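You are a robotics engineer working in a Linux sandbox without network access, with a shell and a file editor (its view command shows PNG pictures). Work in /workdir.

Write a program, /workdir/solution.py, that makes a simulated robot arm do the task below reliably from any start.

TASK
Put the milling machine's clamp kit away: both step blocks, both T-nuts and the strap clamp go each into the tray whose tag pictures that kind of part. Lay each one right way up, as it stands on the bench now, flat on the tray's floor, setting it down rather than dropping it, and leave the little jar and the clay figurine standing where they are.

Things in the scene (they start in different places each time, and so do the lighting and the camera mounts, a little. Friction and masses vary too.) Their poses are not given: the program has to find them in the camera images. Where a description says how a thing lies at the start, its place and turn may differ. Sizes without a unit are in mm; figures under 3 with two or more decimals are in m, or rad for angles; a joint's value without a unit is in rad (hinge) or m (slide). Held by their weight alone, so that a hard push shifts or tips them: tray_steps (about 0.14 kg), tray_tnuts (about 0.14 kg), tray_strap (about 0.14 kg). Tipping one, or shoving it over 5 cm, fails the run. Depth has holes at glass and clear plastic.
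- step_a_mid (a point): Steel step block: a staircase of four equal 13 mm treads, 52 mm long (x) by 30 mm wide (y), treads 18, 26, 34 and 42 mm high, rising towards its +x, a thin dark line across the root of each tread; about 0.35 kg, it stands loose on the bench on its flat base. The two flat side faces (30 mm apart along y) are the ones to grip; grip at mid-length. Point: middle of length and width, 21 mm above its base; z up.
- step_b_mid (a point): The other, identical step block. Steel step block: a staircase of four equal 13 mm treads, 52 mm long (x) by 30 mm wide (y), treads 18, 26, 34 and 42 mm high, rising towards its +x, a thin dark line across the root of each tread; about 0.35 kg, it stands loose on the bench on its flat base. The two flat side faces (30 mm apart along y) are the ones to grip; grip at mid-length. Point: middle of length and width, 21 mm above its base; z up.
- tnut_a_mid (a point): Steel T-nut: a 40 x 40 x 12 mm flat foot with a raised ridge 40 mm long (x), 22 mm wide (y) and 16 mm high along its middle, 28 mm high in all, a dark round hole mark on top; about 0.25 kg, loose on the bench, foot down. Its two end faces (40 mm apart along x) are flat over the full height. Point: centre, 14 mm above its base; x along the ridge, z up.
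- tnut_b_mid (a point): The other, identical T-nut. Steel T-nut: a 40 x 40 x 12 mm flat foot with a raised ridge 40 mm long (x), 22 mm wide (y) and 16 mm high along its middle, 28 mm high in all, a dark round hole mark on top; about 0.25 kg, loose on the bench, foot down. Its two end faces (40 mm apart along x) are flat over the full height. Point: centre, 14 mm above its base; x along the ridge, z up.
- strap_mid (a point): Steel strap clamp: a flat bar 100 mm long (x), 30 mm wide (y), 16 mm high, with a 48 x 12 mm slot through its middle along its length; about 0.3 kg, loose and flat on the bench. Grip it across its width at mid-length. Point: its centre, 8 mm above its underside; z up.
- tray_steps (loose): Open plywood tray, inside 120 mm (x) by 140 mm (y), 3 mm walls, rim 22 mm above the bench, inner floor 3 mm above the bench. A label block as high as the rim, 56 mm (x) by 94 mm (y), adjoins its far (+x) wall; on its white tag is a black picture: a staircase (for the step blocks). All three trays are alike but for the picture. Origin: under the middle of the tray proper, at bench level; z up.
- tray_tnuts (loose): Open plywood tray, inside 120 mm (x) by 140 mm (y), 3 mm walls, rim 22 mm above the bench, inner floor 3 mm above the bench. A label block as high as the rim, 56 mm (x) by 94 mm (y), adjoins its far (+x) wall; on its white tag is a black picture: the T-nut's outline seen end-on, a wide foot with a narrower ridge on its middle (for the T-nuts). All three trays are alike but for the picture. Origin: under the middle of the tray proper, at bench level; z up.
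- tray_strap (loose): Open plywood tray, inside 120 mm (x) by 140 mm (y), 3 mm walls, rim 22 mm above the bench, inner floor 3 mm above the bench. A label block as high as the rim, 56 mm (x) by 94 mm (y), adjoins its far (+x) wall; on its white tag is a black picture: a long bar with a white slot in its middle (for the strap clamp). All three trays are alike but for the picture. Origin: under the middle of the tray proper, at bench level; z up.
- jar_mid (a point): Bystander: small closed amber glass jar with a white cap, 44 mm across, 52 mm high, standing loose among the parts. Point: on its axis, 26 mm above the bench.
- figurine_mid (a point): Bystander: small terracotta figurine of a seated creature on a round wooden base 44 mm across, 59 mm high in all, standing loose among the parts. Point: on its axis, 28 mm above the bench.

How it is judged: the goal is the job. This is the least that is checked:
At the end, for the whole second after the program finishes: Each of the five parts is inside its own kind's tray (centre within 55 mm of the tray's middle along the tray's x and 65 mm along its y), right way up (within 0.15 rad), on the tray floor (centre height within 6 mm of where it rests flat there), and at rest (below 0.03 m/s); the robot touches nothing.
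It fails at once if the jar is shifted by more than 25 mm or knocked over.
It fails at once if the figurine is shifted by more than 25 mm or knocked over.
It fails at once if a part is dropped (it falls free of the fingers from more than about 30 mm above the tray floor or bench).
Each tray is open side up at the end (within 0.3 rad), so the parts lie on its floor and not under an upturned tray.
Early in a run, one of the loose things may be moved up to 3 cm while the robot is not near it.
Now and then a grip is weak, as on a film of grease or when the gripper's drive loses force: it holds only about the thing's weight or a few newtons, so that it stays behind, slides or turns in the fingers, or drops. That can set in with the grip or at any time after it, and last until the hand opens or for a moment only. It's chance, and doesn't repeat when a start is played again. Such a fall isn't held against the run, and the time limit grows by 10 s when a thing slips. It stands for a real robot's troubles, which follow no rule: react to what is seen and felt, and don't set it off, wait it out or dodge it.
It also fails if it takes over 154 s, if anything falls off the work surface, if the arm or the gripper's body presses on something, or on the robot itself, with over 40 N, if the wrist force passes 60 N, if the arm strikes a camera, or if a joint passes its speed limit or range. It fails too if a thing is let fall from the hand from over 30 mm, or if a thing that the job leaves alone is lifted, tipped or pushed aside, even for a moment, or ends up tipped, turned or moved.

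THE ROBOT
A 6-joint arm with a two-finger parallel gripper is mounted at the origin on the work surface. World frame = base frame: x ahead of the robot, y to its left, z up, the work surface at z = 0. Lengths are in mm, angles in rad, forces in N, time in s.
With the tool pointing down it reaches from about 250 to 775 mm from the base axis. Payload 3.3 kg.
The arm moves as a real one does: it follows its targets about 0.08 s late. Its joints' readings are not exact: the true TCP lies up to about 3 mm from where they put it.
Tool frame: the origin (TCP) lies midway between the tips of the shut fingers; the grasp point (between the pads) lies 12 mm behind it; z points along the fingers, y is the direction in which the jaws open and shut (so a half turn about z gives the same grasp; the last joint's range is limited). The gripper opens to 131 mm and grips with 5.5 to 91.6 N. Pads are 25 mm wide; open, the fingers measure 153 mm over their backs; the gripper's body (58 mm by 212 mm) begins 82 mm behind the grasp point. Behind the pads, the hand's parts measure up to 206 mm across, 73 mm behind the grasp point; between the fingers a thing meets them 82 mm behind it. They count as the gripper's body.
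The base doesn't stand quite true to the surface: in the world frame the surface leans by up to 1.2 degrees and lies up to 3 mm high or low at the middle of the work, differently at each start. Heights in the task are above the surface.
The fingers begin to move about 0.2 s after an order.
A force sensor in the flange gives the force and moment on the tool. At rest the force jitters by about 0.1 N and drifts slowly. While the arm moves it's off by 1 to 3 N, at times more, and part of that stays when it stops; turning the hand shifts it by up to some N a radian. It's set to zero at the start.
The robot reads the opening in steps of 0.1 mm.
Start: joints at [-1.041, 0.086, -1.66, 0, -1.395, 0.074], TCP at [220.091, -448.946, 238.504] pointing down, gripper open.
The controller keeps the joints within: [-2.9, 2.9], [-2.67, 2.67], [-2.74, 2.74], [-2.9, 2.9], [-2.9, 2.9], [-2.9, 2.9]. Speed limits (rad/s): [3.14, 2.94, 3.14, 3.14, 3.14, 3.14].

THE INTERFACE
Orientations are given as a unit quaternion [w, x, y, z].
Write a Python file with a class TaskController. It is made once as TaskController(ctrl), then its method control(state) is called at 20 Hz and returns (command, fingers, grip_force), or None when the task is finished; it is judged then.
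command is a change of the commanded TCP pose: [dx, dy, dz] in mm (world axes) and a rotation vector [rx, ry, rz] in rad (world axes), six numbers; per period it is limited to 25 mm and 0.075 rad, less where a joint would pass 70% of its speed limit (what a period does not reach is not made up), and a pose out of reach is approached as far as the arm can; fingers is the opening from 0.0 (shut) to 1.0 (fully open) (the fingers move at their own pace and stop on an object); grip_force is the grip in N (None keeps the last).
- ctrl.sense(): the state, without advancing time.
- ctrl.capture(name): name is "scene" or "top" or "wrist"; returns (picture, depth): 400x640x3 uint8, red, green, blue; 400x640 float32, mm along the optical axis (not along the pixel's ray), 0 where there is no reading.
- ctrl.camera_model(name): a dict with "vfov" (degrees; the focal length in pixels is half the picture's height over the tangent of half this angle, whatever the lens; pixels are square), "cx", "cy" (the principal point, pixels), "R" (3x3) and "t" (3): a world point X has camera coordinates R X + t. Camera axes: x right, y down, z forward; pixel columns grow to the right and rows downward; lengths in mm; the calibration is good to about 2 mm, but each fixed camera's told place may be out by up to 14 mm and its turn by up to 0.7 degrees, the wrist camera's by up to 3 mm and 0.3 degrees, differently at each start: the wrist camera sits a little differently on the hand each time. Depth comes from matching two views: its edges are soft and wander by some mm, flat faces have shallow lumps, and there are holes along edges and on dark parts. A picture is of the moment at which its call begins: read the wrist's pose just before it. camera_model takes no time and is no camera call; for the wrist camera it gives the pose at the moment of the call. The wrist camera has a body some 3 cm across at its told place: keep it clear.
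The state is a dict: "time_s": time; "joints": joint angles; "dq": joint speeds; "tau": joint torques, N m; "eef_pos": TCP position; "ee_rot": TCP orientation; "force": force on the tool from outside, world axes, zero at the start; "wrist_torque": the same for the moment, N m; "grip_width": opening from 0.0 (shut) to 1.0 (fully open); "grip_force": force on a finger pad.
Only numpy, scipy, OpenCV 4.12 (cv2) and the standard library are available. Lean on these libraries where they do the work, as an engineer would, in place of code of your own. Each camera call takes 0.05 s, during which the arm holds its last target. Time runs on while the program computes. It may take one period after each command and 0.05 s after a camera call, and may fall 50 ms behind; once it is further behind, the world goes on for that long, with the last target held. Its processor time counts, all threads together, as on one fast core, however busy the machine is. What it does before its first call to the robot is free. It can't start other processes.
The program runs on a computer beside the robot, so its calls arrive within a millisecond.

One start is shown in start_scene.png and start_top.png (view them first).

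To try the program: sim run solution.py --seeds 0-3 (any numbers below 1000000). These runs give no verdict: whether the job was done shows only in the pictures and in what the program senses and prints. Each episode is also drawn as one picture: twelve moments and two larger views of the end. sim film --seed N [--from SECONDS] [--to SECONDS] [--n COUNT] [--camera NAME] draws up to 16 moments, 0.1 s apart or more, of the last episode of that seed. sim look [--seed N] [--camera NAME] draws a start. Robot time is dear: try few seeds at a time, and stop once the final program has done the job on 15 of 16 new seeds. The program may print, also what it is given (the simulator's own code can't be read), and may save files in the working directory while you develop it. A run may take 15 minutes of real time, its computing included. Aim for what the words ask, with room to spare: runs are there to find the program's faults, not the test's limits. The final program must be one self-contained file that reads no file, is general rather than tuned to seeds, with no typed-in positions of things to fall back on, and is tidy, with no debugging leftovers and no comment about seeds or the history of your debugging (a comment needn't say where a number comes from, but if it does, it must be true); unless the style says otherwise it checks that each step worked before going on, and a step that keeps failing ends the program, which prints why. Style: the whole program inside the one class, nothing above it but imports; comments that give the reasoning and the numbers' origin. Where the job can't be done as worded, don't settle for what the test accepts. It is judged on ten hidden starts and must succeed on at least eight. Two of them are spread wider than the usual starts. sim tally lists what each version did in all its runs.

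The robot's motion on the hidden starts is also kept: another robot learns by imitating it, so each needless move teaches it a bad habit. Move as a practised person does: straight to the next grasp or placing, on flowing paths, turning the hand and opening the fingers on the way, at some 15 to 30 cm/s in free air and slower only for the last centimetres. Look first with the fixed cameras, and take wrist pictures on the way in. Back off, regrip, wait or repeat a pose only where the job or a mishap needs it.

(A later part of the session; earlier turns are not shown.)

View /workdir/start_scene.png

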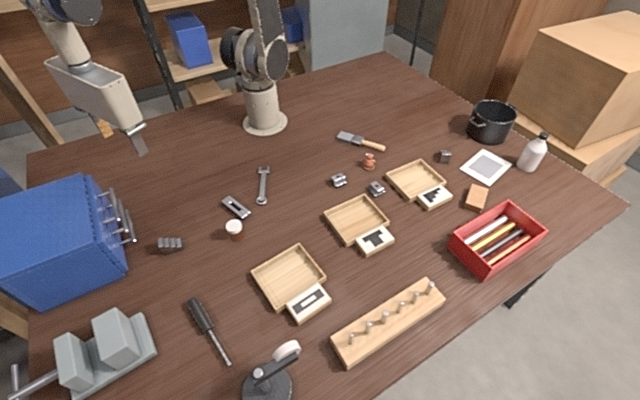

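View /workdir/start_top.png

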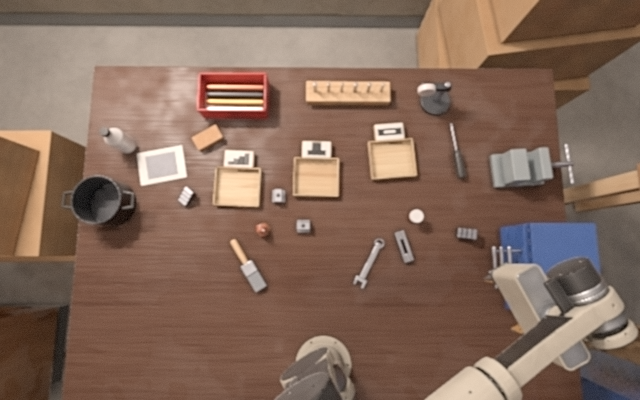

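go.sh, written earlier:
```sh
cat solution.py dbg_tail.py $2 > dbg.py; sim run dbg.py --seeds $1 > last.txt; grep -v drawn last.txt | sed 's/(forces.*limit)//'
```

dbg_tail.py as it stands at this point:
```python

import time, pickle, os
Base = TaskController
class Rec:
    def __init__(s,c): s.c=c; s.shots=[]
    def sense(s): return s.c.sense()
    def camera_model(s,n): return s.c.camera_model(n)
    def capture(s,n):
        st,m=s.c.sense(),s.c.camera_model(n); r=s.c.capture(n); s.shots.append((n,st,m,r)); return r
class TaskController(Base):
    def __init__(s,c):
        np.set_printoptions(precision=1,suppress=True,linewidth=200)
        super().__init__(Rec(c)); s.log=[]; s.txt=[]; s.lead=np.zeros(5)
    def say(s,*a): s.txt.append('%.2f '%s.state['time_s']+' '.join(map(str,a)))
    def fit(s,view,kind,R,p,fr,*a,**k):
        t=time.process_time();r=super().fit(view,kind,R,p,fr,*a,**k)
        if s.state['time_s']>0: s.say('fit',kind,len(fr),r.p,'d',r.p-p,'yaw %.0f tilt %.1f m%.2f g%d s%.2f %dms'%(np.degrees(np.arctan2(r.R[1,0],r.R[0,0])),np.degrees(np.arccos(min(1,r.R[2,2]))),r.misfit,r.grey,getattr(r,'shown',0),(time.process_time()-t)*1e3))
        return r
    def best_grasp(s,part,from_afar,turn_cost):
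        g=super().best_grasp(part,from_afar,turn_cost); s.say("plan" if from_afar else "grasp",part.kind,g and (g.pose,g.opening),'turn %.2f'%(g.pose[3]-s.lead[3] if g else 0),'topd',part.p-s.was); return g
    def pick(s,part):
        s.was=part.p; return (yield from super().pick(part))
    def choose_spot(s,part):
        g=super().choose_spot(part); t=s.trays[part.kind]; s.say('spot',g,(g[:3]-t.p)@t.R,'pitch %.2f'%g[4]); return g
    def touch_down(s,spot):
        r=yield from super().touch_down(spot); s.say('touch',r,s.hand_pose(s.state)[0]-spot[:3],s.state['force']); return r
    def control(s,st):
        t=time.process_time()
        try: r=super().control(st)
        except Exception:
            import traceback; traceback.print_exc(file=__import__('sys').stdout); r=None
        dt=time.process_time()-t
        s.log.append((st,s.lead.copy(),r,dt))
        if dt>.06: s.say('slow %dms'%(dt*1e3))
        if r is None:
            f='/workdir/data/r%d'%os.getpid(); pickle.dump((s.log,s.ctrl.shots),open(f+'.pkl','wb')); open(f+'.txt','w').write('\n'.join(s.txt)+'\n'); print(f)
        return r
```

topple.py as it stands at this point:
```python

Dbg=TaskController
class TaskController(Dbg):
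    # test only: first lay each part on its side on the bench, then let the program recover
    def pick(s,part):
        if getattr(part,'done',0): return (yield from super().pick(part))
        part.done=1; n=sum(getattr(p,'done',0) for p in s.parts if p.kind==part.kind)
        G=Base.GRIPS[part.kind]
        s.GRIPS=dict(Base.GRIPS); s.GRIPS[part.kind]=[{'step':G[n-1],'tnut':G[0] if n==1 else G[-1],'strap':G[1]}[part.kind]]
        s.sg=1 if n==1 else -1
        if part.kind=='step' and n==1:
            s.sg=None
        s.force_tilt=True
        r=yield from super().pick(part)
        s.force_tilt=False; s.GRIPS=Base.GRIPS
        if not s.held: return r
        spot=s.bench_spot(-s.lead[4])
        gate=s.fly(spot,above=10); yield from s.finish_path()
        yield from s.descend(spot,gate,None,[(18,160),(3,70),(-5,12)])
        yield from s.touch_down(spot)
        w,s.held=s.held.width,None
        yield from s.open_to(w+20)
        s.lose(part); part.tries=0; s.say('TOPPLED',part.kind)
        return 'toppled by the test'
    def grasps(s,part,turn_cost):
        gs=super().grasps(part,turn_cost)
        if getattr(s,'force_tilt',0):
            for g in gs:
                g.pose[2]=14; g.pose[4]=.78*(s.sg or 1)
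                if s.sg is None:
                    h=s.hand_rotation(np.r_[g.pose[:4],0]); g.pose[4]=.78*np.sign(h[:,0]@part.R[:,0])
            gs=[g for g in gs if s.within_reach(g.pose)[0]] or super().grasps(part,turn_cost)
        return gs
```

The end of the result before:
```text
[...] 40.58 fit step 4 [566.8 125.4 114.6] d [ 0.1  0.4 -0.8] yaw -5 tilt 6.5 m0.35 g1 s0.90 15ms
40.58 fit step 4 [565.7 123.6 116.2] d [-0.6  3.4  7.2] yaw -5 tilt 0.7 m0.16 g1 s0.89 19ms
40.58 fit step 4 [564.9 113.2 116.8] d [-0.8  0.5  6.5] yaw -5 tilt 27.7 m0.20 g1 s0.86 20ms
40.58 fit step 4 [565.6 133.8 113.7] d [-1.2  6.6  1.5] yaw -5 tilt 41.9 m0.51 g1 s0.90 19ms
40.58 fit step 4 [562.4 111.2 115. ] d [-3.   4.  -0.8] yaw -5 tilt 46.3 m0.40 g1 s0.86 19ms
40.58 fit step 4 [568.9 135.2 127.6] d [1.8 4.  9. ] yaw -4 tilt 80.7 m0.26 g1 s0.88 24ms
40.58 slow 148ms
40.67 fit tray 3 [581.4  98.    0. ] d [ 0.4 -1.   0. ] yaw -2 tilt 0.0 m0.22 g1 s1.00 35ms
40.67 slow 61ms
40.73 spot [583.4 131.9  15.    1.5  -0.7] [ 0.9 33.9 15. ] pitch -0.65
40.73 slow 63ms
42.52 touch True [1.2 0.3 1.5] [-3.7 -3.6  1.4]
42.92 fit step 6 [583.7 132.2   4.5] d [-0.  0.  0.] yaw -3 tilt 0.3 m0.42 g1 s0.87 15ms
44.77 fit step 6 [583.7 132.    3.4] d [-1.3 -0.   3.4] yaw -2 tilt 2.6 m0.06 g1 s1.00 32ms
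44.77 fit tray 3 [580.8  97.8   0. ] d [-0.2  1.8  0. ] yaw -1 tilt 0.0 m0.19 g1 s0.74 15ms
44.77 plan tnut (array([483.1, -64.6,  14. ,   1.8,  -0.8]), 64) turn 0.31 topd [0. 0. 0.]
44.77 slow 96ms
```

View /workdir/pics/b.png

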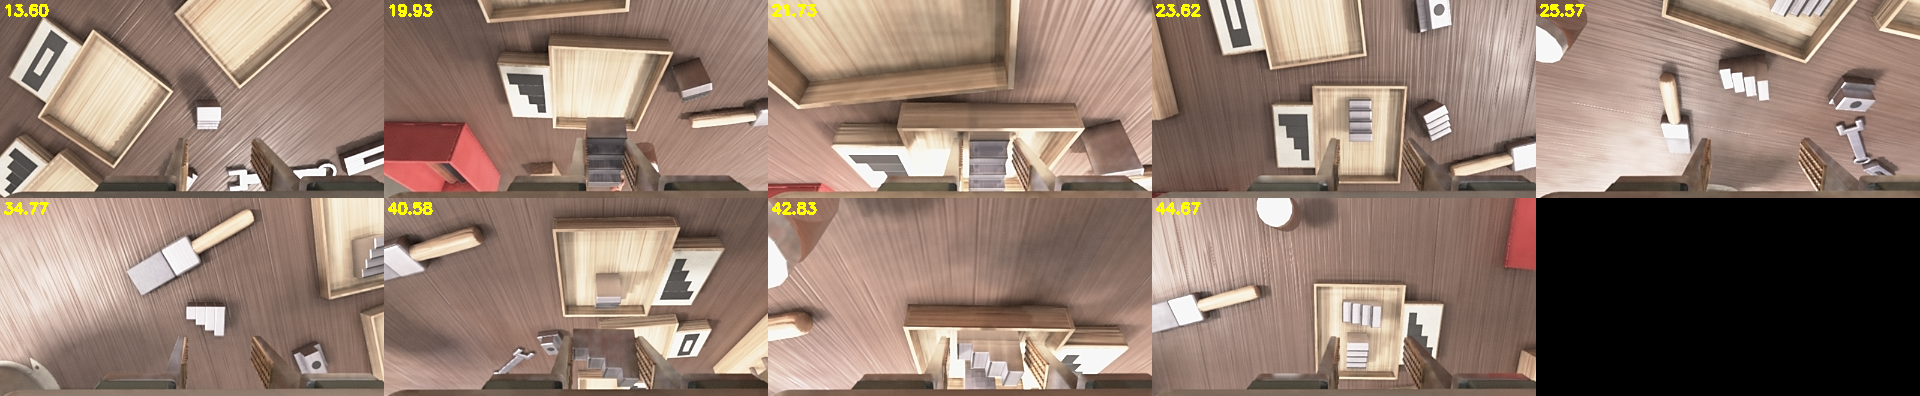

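```bash
cd /workdir; python3 - <<'E'
s=open('dbg_tail.py').read()
s=s.replace("def say(s,*a): s.txt.append('%.2f '%s.state['time_s']+' '.join(map(str,a)))","def say(s,*a): open('/workdir/data/r%d.txt'%os.getpid(),'a').write('%.2f '%s.state['time_s']+' '.join(map(str,a))+'\\n')")
s=s.replace(" open(f+'.txt','w').write('\\n'.join(s.txt)+'\\n'); print(f)","")
s=s.replace("s.lead=np.zeros(5)","s.lead=np.zeros(5); print('/workdir/data/r%d'%os.getpid())")
open('dbg_tail.py','w').write(s)
E
sed -i "s/if getattr(part,'done',0): return/if getattr(part,'done',0) or part.kind!='tnut': return/" topple.py
cat > drop.py <<'E'

Dbg=TaskController
class TaskController(Dbg):
    # test only: let each part go once, low over the bench or a tray, to exercise the search
    def put(s,part):
        s.cur=part; s.t0=s.state['time_s']; s.k=0
        return (yield from super().put(part))
    def control(s,st):
        r=super().control(st)
        if r and s.held and not getattr(s.cur,'done',0):
            tr=s.trays[s.cur.kind]; d=np.linalg.norm(s.hand_pose(st)[0][:2]-tr.p[:2])
            n=sum(getattr(p,'done',0) for p in s.parts)
            if s.k or d<[150,135,170,110,120][n]:
                s.k+=1
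                if s.k>4: s.cur.done=1
                return r[0],r[1]+(s.held.width+6)/131,r[2]
        return r
E
sh go.sh 5 topple.py; for f in $(grep -o '/workdir/data/r[0-9]*' last.txt); do grep -E "grasp|touch|TOP|spot" $f.txt; done; sh go.sh 7 drop.py
```

```text
seed 5: ran (68.75 s, 0.25 s of it while the program computed)
  peaks : {'wrist_N': 18.84, 'joint_speed': 0.7}
  printed:
    /workdir/data/r23629
    16.1 s, tnut: toppled by the test
    47.6 s, tnut: toppled by the test
    59.0 s, tnut: no floor felt under it
    All five parts were seen lying flat in their trays.
1 run
2.35 grasp strap (array([ 579.1, -411.3,    5.5,   -1.4,    0. ]), 54) turn 0.01 topd [ 3.7 -3.1  0. ]
3.45 spot [518.   80.5   8.5  -1.7   0. ] [0.  0.  8.5] pitch 0.00
5.95 spot [510.4  81.    8.5  -1.7   0. ] [0.  0.  8.5] pitch 0.00
6.90 touch True [ 0.4 -0.2  0.4] [-2.8 -0.5 17.1]
9.10 grasp tnut (array([ 472.9, -130.7,   14. ,   -1.6,    0.8]), 64) turn 0.04 topd [ 14.9 -17.6   0. ]
15.75 touch True [ 0.2 -0.8 -0.6] [ 0.  -5.   5.5]
16.10 TOPPLED tnut
18.15 grasp tnut (array([501.6, -55.9,  16.8,  -1.6,  -0.8]), 64) turn -0.00 topd [-1.4 -3.5 23.4]
20.90 spot [ 471.5 -118.6   19.9   -1.6    0.8] [-182.2  -56.1   19.9] pitch 0.85
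24.30 spot [ 657.4 -119.7   23.8   -1.7    0.8] [  2.3 -34.2  23.8] pitch 0.85
26.20 touch True [-0.2 -0.6  4.4] [0.7 5.3 5.5]
28.30 grasp step (array([ 517.5, -196.9,    8. ,   -0.7,    0. ]), 40) turn 0.03 topd [-5.2  2.   0. ]
29.45 spot [620.9 211.   11.   -1.6   0. ] [ -0. -36.  11.] pitch 0.00
31.70 spot [616.1 211.7  11.   -1.7   0. ] [ -0. -36.  11.] pitch 0.00
32.65 touch True [ 0.5 -0.1  0.5] [-2.  -0.6 10.8]
35.60 grasp step (array([510.9, 330.2,   8. ,   1. ,   0. ]), 54) turn 0.06 topd [-2.9  3.7  0. ]
36.75 spot [621.9 285.5  11.    1.5   0. ] [ 0. 38. 11.] pitch 0.00
37.85 spot [620.1 288.7  11.    1.5   0. ] [-0. 38. 11.] pitch 0.00
38.85 touch True [ 0.4 -0.1  1. ] [-0.5 -4.2  3.3]
41.05 grasp tnut (array([416.3, 342.3,  14. ,  -0.1,  -0.8]), 64) turn -0.09 topd [-3.1  2.3  0. ]
47.25 touch True [-0.6  0.3  1.7] [-4.7 -1.3 -1.6]
47.60 TOPPLED tnut
49.60 grasp tnut (array([444.3, 346.9,  20.3,  -0.1,   0.8]), 64) turn -0.01 topd [11.9  2.7 20.1]
52.20 spot [656.4 -50.9  16.    1.4  -0.8] [ 0. 34. 16.] pitch -0.78
55.60 spot [503.7 -55.2  29.4   1.4  -0.8] [-151.6    4.    29.4] pitch -0.85
58.60 touch False [-2.7 -2.2 -3. ] [ 0.3 -0.2 -2.5]
61.05 grasp tnut (array([499.7, -52.9,   7.3,  -0.1,   0. ]), 64) turn -1.54 topd [ -5.  -11.5 -15.6]
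63.30 spot [658.1 -48.1  11.2   1.4   0. ] [ 0.  34.  11.2] pitch 0.00
65.05 spot [658.1 -51.2  13.    1.4  -0.1] [-0.1 28.7 13. ] pitch -0.07
66.20 touch True [-2.4 -2.   0.5] [-1.1 -4.2  3.8]
seed 7: ran (61.65 s, 0.25 s of it while the program computed)
  peaks : {'wrist_N': 5.03, 'joint_speed': 0.47}
  printed:
    /workdir/data/r25314
    6.3 s, step: slipped from the fingers
    15.0 s, step: not yet flat in its tray
    22.3 s, strap: slipped from the fingers
    23.2 s, strap: not found where it was expected
    24.0 s, strap: not found where it was expected
    25.0 s, strap: not found where it was expected
    26.2 s, strap: not found where it was expected
    27.5 s, strap: no room for the fingers
    32.2 s, step: slipped from the fingers
    32.9 s, step: not found where it was expected
    42.2 s, step: not yet flat in its tray
    48.4 s, tnut: slipped from the fingers
    59.2 s, tnut: slipped from the fingers
    Stopped at 60.4 s: gave up on a strap: no room for the fingers
1 run
```

```bash
cd /workdir; grep -v slow data/r25314.txt | awk '$1>5' | cut -c1-130 | awk '!/ fit .* m0\.[5-9]| fit .*minf| fit .* m[1-9]/'; python3 pl.py data/r25314.pkl 5 62; echo; sed -n '/^5[1-9]\./p' data/r23629.txt | cut -c1-130
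```

View /workdir/pics/b.png

```text
7.09 fit step 6 [628.2 257.9  -2.5] d [-10.8   2.9  -2.5] yaw 0 tilt 30.8 m0.40 g1 s1.00 23ms
7.09 fit step 6 [547.1 295.   26.5] d [3.5 1.3 0.5] yaw -60 tilt 104.5 m0.42 g1 s0.99 23ms
7.09 fit step 6 [641.6 260.   24.4] d [-8.4  5.  -4.6] yaw 176 tilt 175.1 m0.49 g1 s1.00 27ms
7.09 fit step 6 [655.6 301.2  10.1] d [ 3.4 -3.8 -4.9] yaw -154 tilt 94.2 m0.48 g1 s0.99 32ms
7.09 fit step 6 [641.  261.3  25.1] d [  2.    6.3 -16.9] yaw 177 tilt 176.4 m0.48 g1 s1.00 27ms
7.09 fit step 6 [646.  330.1  12.1] d [-3.2 -0.9 -2.9] yaw 174 tilt 98.5 m0.42 g1 s1.00 24ms
7.09 fit step 6 [536.4 254.5  29.1] d [0.1 2.2 3.1] yaw 129 tilt 89.5 m0.05 g1 s0.99 19ms
7.09 fit tray 3 [553.9 294.8   0. ] d [1.5 0.8 0. ] yaw -5 tilt 0.0 m0.12 g1 s0.93 16ms
7.09 grasp step (array([541. , 266.7,  25.2,  -1.9,   0.8]), 54) turn -0.29 topd [-7.6 -3.1 29.1]
9.79 spot [551.  264.9  16.   -1.7  -0.8] [ -0.1 -30.   16. ] pitch -0.78
12.84 fit step 4 [548.3 259.7 112.5] d [-2.2 -1.5  1.2] yaw 84 tilt 8.1 m0.08 g1 s0.72 7ms
12.94 fit tray 3 [554.3 294.4   0. ] d [-1.2  0.4  0. ] yaw -6 tilt 0.0 m0.11 g1 s0.92 16ms
12.99 spot [553.5 266.3  15.1  -1.7  -0.8] [  1.9 -28.1  15.1] pitch -0.78
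14.59 touch True [-1.1 -0.2 -0.4] [-0.3 -3.7  2.2]
14.99 fit step 6 [554.9 259.4   2.5] d [ 5.  -1.  -0.1] yaw 89 tilt 0.5 m0.38 g1 s0.66 16ms
17.04 fit step 6 [550.  266.8   3.4] d [-2.   2.8  3.4] yaw 88 tilt 4.9 m0.09 g1 s0.99 20ms
17.04 fit tray 3 [553.9 295.    0. ] d [1.5 1.  0. ] yaw -6 tilt 0.0 m0.11 g1 s0.89 16ms
17.04 plan strap (array([520.1, 147.5,   5.5,   0.7,   0. ]), 54) turn 2.33 topd [0. 0. 0.]
19.09 fit strap 3 [519.9 146.7   0. ] d [ 0.9 -0.3  0. ] yaw 38 tilt 0.0 m0.07 g1 s1.00 24ms
19.09 grasp strap (array([519.9, 146.7,   5.5,   0.7,   0. ]), 54) turn -0.00 topd [-0.1 -0.7  0. ]
20.29 spot [ 659.9 -198.2    8.5    1.5    0. ] [0.  0.  8.5] pitch 0.00
23.19 fit tray 3 [ 683.1 -181.2    0. ] d [-0.1 -1.2  0. ] yaw -11 tilt 0.0 m0.37 g1 s0.92 16ms
24.04 fit strap 6 [ 687.1 -164.7    9.9] d [ 2.  10.9 -5.1] yaw 76 tilt 84.2 m0.37 g1 s0.66 27ms
24.04 fit strap 6 [ 702.5 -168.8   11.5] d [ 1.6  9.6 -3.5] yaw 76 tilt 95.8 m0.37 g1 s0.66 32ms
24.04 fit tray 3 [ 682.7 -193.2    0. ] d [ 1.3 -1.2  0. ] yaw -4 tilt 0.0 m0.11 g1 s0.81 19ms
25.04 fit tray 3 [ 683.3 -177.5    0. ] d [ 0.2 -0.5  0. ] yaw -11 tilt 0.0 m0.44 g1 s0.99 12ms
26.19 fit strap 6 [ 665.4 -180.9    6.3] d [ 7.3 18.7 -8.7] yaw 81 tilt 77.7 m0.39 g1 s0.90 24ms
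26.19 fit strap 6 [ 680.6 -184.5    9.7] d [ 6.7 17.8 -5.3] yaw 81 tilt 102.3 m0.39 g1 s0.90 23ms
26.19 fit tray 3 [ 680.7 -183.3    0. ] d [ 0.5 -6.3  0. ] yaw -8 tilt 0.0 m0.35 g1 s0.72 28ms
27.49 fit strap 6 [ 700.7 -220.   -20.2] d [  1.7  17.  -20.2] yaw 140 tilt 46.5 m0.41 g1 s0.61 51ms
27.49 fit strap 6 [ 577.5 -427.4   12.3] d [ 0.7  4.5 -2.7] yaw 32 tilt 99.0 m0.14 g1 s0.54 31ms
27.49 fit strap 6 [ 585.9 -440.8    9.8] d [-1.2  3.4 -5.2] yaw 32 tilt 81.0 m0.14 g1 s0.54 31ms
27.49 grasp strap None turn 0.00 topd [-36.4 -80.9  12.3]
27.49 plan step (array([ 576.9, -327.3,    8. ,    0.8,    0. ]), 54) turn -0.68 topd [0. 0. 0.]
28.19 fit step 3 [ 577.3 -325.6    0. ] d [1.3 1.4 0. ] yaw -136 tilt 0.0 m0.04 g1 s0.96 20ms
28.19 grasp step (array([ 574.4, -328.4,    8. ,    0.8,    0. ]), 54) turn -0.05 topd [-2.4 -1.3  0. ]
29.34 spot [556.9 324.8  11.    1.5   0. ] [ 0. 30. 11.] pitch 0.00
32.94 fit step 6 [656.5 316.9  -2.4] d [14.5 -1.1 -2.4] yaw 175 tilt 30.7 m0.33 g1 s1.00 32ms
32.94 fit step 6 [645.2 330.6  12.8] d [ 0.2 -2.4 -2.2] yaw -0 tilt 100.1 m0.40 g1 s1.00 28ms
32.94 fit step 6 [641.3 259.   26.7] d [  2.3   1.  -15.3] yaw -175 tilt 156.8 m0.48 g1 s1.00 32ms
32.94 fit step 6 [636.4 243.1   8. ] d [ 4.6  4.2 -7. ] yaw -7 tilt 81.4 m0.42 g1 s1.00 31ms
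32.94 fit step 6 [550.  266.2  13.6] d [  1.7  -4.1 -12.4] yaw 102 tilt 78.0 m0.44 g1 s1.00 27ms
32.94 fit tray 3 [553.2 294.4   0. ] d [0.8 0.4 0. ] yaw -5 tilt 0.0 m0.15 g1 s0.97 20ms
33.85 fit step 6 [628.1 264.3  -0.7] d [-10.9   9.3  -0.7] yaw 13 tilt 38.7 m0.41 g1 s1.00 28ms
33.85 fit step 6 [551.2 187.2  18.4] d [ 0.7  4.  -7.6] yaw -107 tilt 115.0 m0.46 g1 s1.00 28ms
33.85 fit step 6 [640.9 256.3  24.9] d [-9.1  1.3 -4.1] yaw -175 tilt 156.7 m0.43 g1 s1.00 28ms
33.85 fit step 6 [641.2 243.1   8.4] d [ 2.2  3.1 -6.6] yaw -179 tilt 86.0 m0.44 g1 s1.00 20ms
33.85 fit step 6 [642.2 257.9  24.8] d [  3.2   2.9 -17.2] yaw -170 tilt 149.5 m0.40 g1 s1.00 28ms
33.85 fit step 6 [637.7 243.5  11.2] d [ 5.9  4.6 -3.8] yaw -10 tilt 96.1 m0.38 g1 s1.00 27ms
33.85 fit step 6 [548.4 182.7  27. ] d [-2.1 -0.4  1. ] yaw -33 tilt 89.9 m0.05 g1 s0.98 24ms
33.85 fit tray 3 [553.9 294.5   0. ] d [1.4 0.5 0. ] yaw -5 tilt 0.0 m0.10 g1 s0.64 23ms
33.85 grasp step (array([542.4, 171.2,  23. ,   1.1,   0.8]), 54) turn -0.39 topd [ 1.5  5.2 27. ]
36.55 spot [548.9 325.1  16.    1.5  -0.8] [-7.9 30.  16. ] pitch -0.78
39.75 fit step 4 [553.3 314.2 126. ] d [ 2.8 -0.3  0.2] yaw -96 tilt 7.8 m0.13 g1 s0.73 15ms
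39.75 fit step 4 [550.3 311.4 123.5] d [0.5 1.6 4. ] yaw -96 tilt 4.8 m0.12 g1 s0.82 19ms
39.75 fit step 4 [549.6 304.5 121.1] d [0.9 2.6 2.8] yaw -96 tilt 26.0 m0.21 g1 s0.81 16ms
39.85 fit tray 3 [554.2 294.8   0. ] d [ 1.7 -2.2  0. ] yaw -5 tilt 0.0 m0.17 g1 s1.00 23ms
39.90 spot [556.7 327.2  17.9   1.5  -0.7] [-0.2 32.5 17.9] pitch -0.72
41.80 touch True [ 0.3 -0.3 -1.6] [-2.8  1.1 -0. ]
42.20 fit step 6 [557.1 334.2   2.7] d [-0.3  5.9  1.4] yaw -89 tilt 3.3 m0.33 g1 s0.79 28ms
44.20 fit step 6 [554.8 328.7   3.7] d [-0.2  1.7  3.7] yaw -93 tilt 2.6 m0.13 g1 s1.00 24ms
44.20 fit step 6 [555.8 343.1  22.9] d [-2.8 -1.6 -3.1] yaw -93 tilt 113.9 m0.37 g1 s0.99 16ms
44.20 fit step 6 [555.7 330.4  32.8] d [ -4.2 -13.4   3.8] yaw -93 tilt 147.4 m0.13 g1 s0.99 28ms
44.20 fit step 6 [569.2 330.5  16.4] d [-0.1 -0.1  1.4] yaw -62 tilt 83.5 m0.36 g1 s1.00 28ms
44.20 fit step 6 [556.3 325.5  35.2] d [-1.7 -1.5 -6.8] yaw -91 tilt 159.8 m0.22 g1 s0.99 24ms
44.20 fit step 6 [540.8 327.1  20.7] d [ 0.1 -3.6  5.7] yaw -98 tilt 89.0 m0.38 g1 s1.00 19ms
44.20 fit step 6 [553.6 307.9  15.5] d [  2.3   4.6 -10.5] yaw 90 tilt 65.2 m0.16 g1 s0.99 20ms
44.20 fit tray 3 [552.9 294.3   0. ] d [0.5 0.3 0. ] yaw -6 tilt 0.0 m0.14 g1 s0.72 24ms
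44.20 plan tnut (array([398.5, 361.9,   7. ,   0.8,   0. ]), 64) turn -0.70 topd [0. 0. 0.]
45.10 fit tnut 3 [401.9 359.1   0. ] d [-0.1 -0.9  0. ] yaw 131 tilt 0.0 m0.05 g1 s0.98 15ms
45.10 grasp tnut (array([401.9, 359.1,   7. ,   0.7,   0. ]), 64) turn -0.07 topd [ 3.4 -2.7  0. ]
46.20 spot [621.2 -17.8  10.    1.7   0. ] [ -0. -34.  10.] pitch 0.00
49.20 fit tnut 6 [587.1  27.3   2.9] d [-0.9  0.3  2.9] yaw 6 tilt 1.4 m0.07 g1 s1.00 23ms
49.20 fit tray 3 [615.5  14.9   0. ] d [ 0.  -0.1  0. ] yaw 6 tilt 0.0 m0.16 g1 s0.97 8ms
49.20 grasp tnut (array([587.3,  27. ,  18.9,   0.1,   0. ]), 46) turn -1.58 topd [-29.5  33.8   2.9]
51.40 spot [612.3  48.9  19.7   1.7   0. ] [ 0.2 34.1 19.7] pitch 0.00
53.00 fit tnut 4 [610.1  45.9  67.5] d [ 1.4  0.7 -2.2] yaw 81 tilt 6.2 m0.06 g1 s0.49 11ms
53.10 fit tray 3 [614.7  14.6   0. ] d [-0.7 -0.4  0. ] yaw 5 tilt 0.0 m0.10 g1 s0.80 27ms
53.15 spot [610.6  49.5  21.6   1.7  -0.1] [-1.  35.2 21.6] pitch -0.10
54.25 touch True [0.5 0.2 0.1] [-3.3 -2.   2.1]
54.65 fit tnut 6 [611.2  48.8   3. ] d [-1.   0.2 -0.4] yaw 96 tilt 1.5 m0.05 g1 s0.83 19ms
54.70 plan tnut (array([ 536.2, -112.1,    7. ,   -0.7,    0. ]), 56) turn -2.38 topd [0. 0. 0.]
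56.95 fit tnut 3 [ 535.7 -110.7    0. ] d [-1.3  0.3  0. ] yaw 48 tilt 0.0 m0.05 g1 s1.00 15ms
56.95 grasp tnut (array([ 535.7, -110.7,    7. ,   -0.7,    0. ]), 64) turn -0.01 topd [-0.5  1.4  0. ]
58.10 spot [617.6 -19.3  10.   -1.5   0. ] [ -0. -34.  10.] pitch 0.00
59.95 fit tnut 6 [596.4 -23.5   3.2] d [-0.6  0.5  3.2] yaw 27 tilt 1.9 m0.05 g1 s1.00 19ms
59.95 fit tray 3 [616.1  15.6   0. ] d [0.7 0.6 0. ] yaw 5 tilt 0.0 m0.13 g1 s0.85 16ms

52.20 spot [656.4 -50.9  16.    1.4  -0.8] [ 0. 34. 16.] pitch -0.78
52.20 slow 78ms
55.45 fit tnut 4 [645.7 -25.   93.9] d [ 1.4  2.7 -3.5] yaw 78 tilt 7.4 m0.26 g1 s0.96 11ms
55.45 fit tnut 4 [648.5 -31.7  92.6] d [4.6 1.  1.5] yaw 78 tilt 10.8 m0.50 g1 s0.89 12ms
55.45 fit tnut 4 [643.8 -34.3  95.9] d [1.4 5.8 3.4] yaw 75 tilt 25.9 m0.17 g1 s0.89 19ms
55.45 fit tnut 4 [646.7 -17.6  97.4] d [1.8 8.1 3.3] yaw 82 tilt 56.7 m0.29 g1 s0.86 20ms
55.45 fit tnut 4 [641.9 -36.  100.1] d [0.9 9.4 2.1] yaw 68 tilt 59.7 m0.23 g1 s0.88 19ms
55.45 fit tnut 4 [648.2 -11.4 102.9] d [ 3.1 10.2  2.3] yaw 88 tilt 75.8 m0.16 g1 s0.77 19ms
55.45 slow 134ms
55.55 fit tray 3 [653.  -81.7   0. ] d [ 1.6 -0.7  0. ] yaw -9 tilt 0.0 m0.14 g1 s0.89 24ms
55.60 spot [503.7 -55.2  29.4   1.4  -0.8] [-151.6    4.    29.4] pitch -0.85
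55.60 slow 113ms
58.60 touch False [-2.7 -2.2 -3. ] [ 0.3 -0.2 -2.5]
59.00 fit tnut 6 [499.3 -38.2  14.1] d [-5.2  2.9 -1.8] yaw 20 tilt 77.2 m0.79 g1 s0.86 11ms
```

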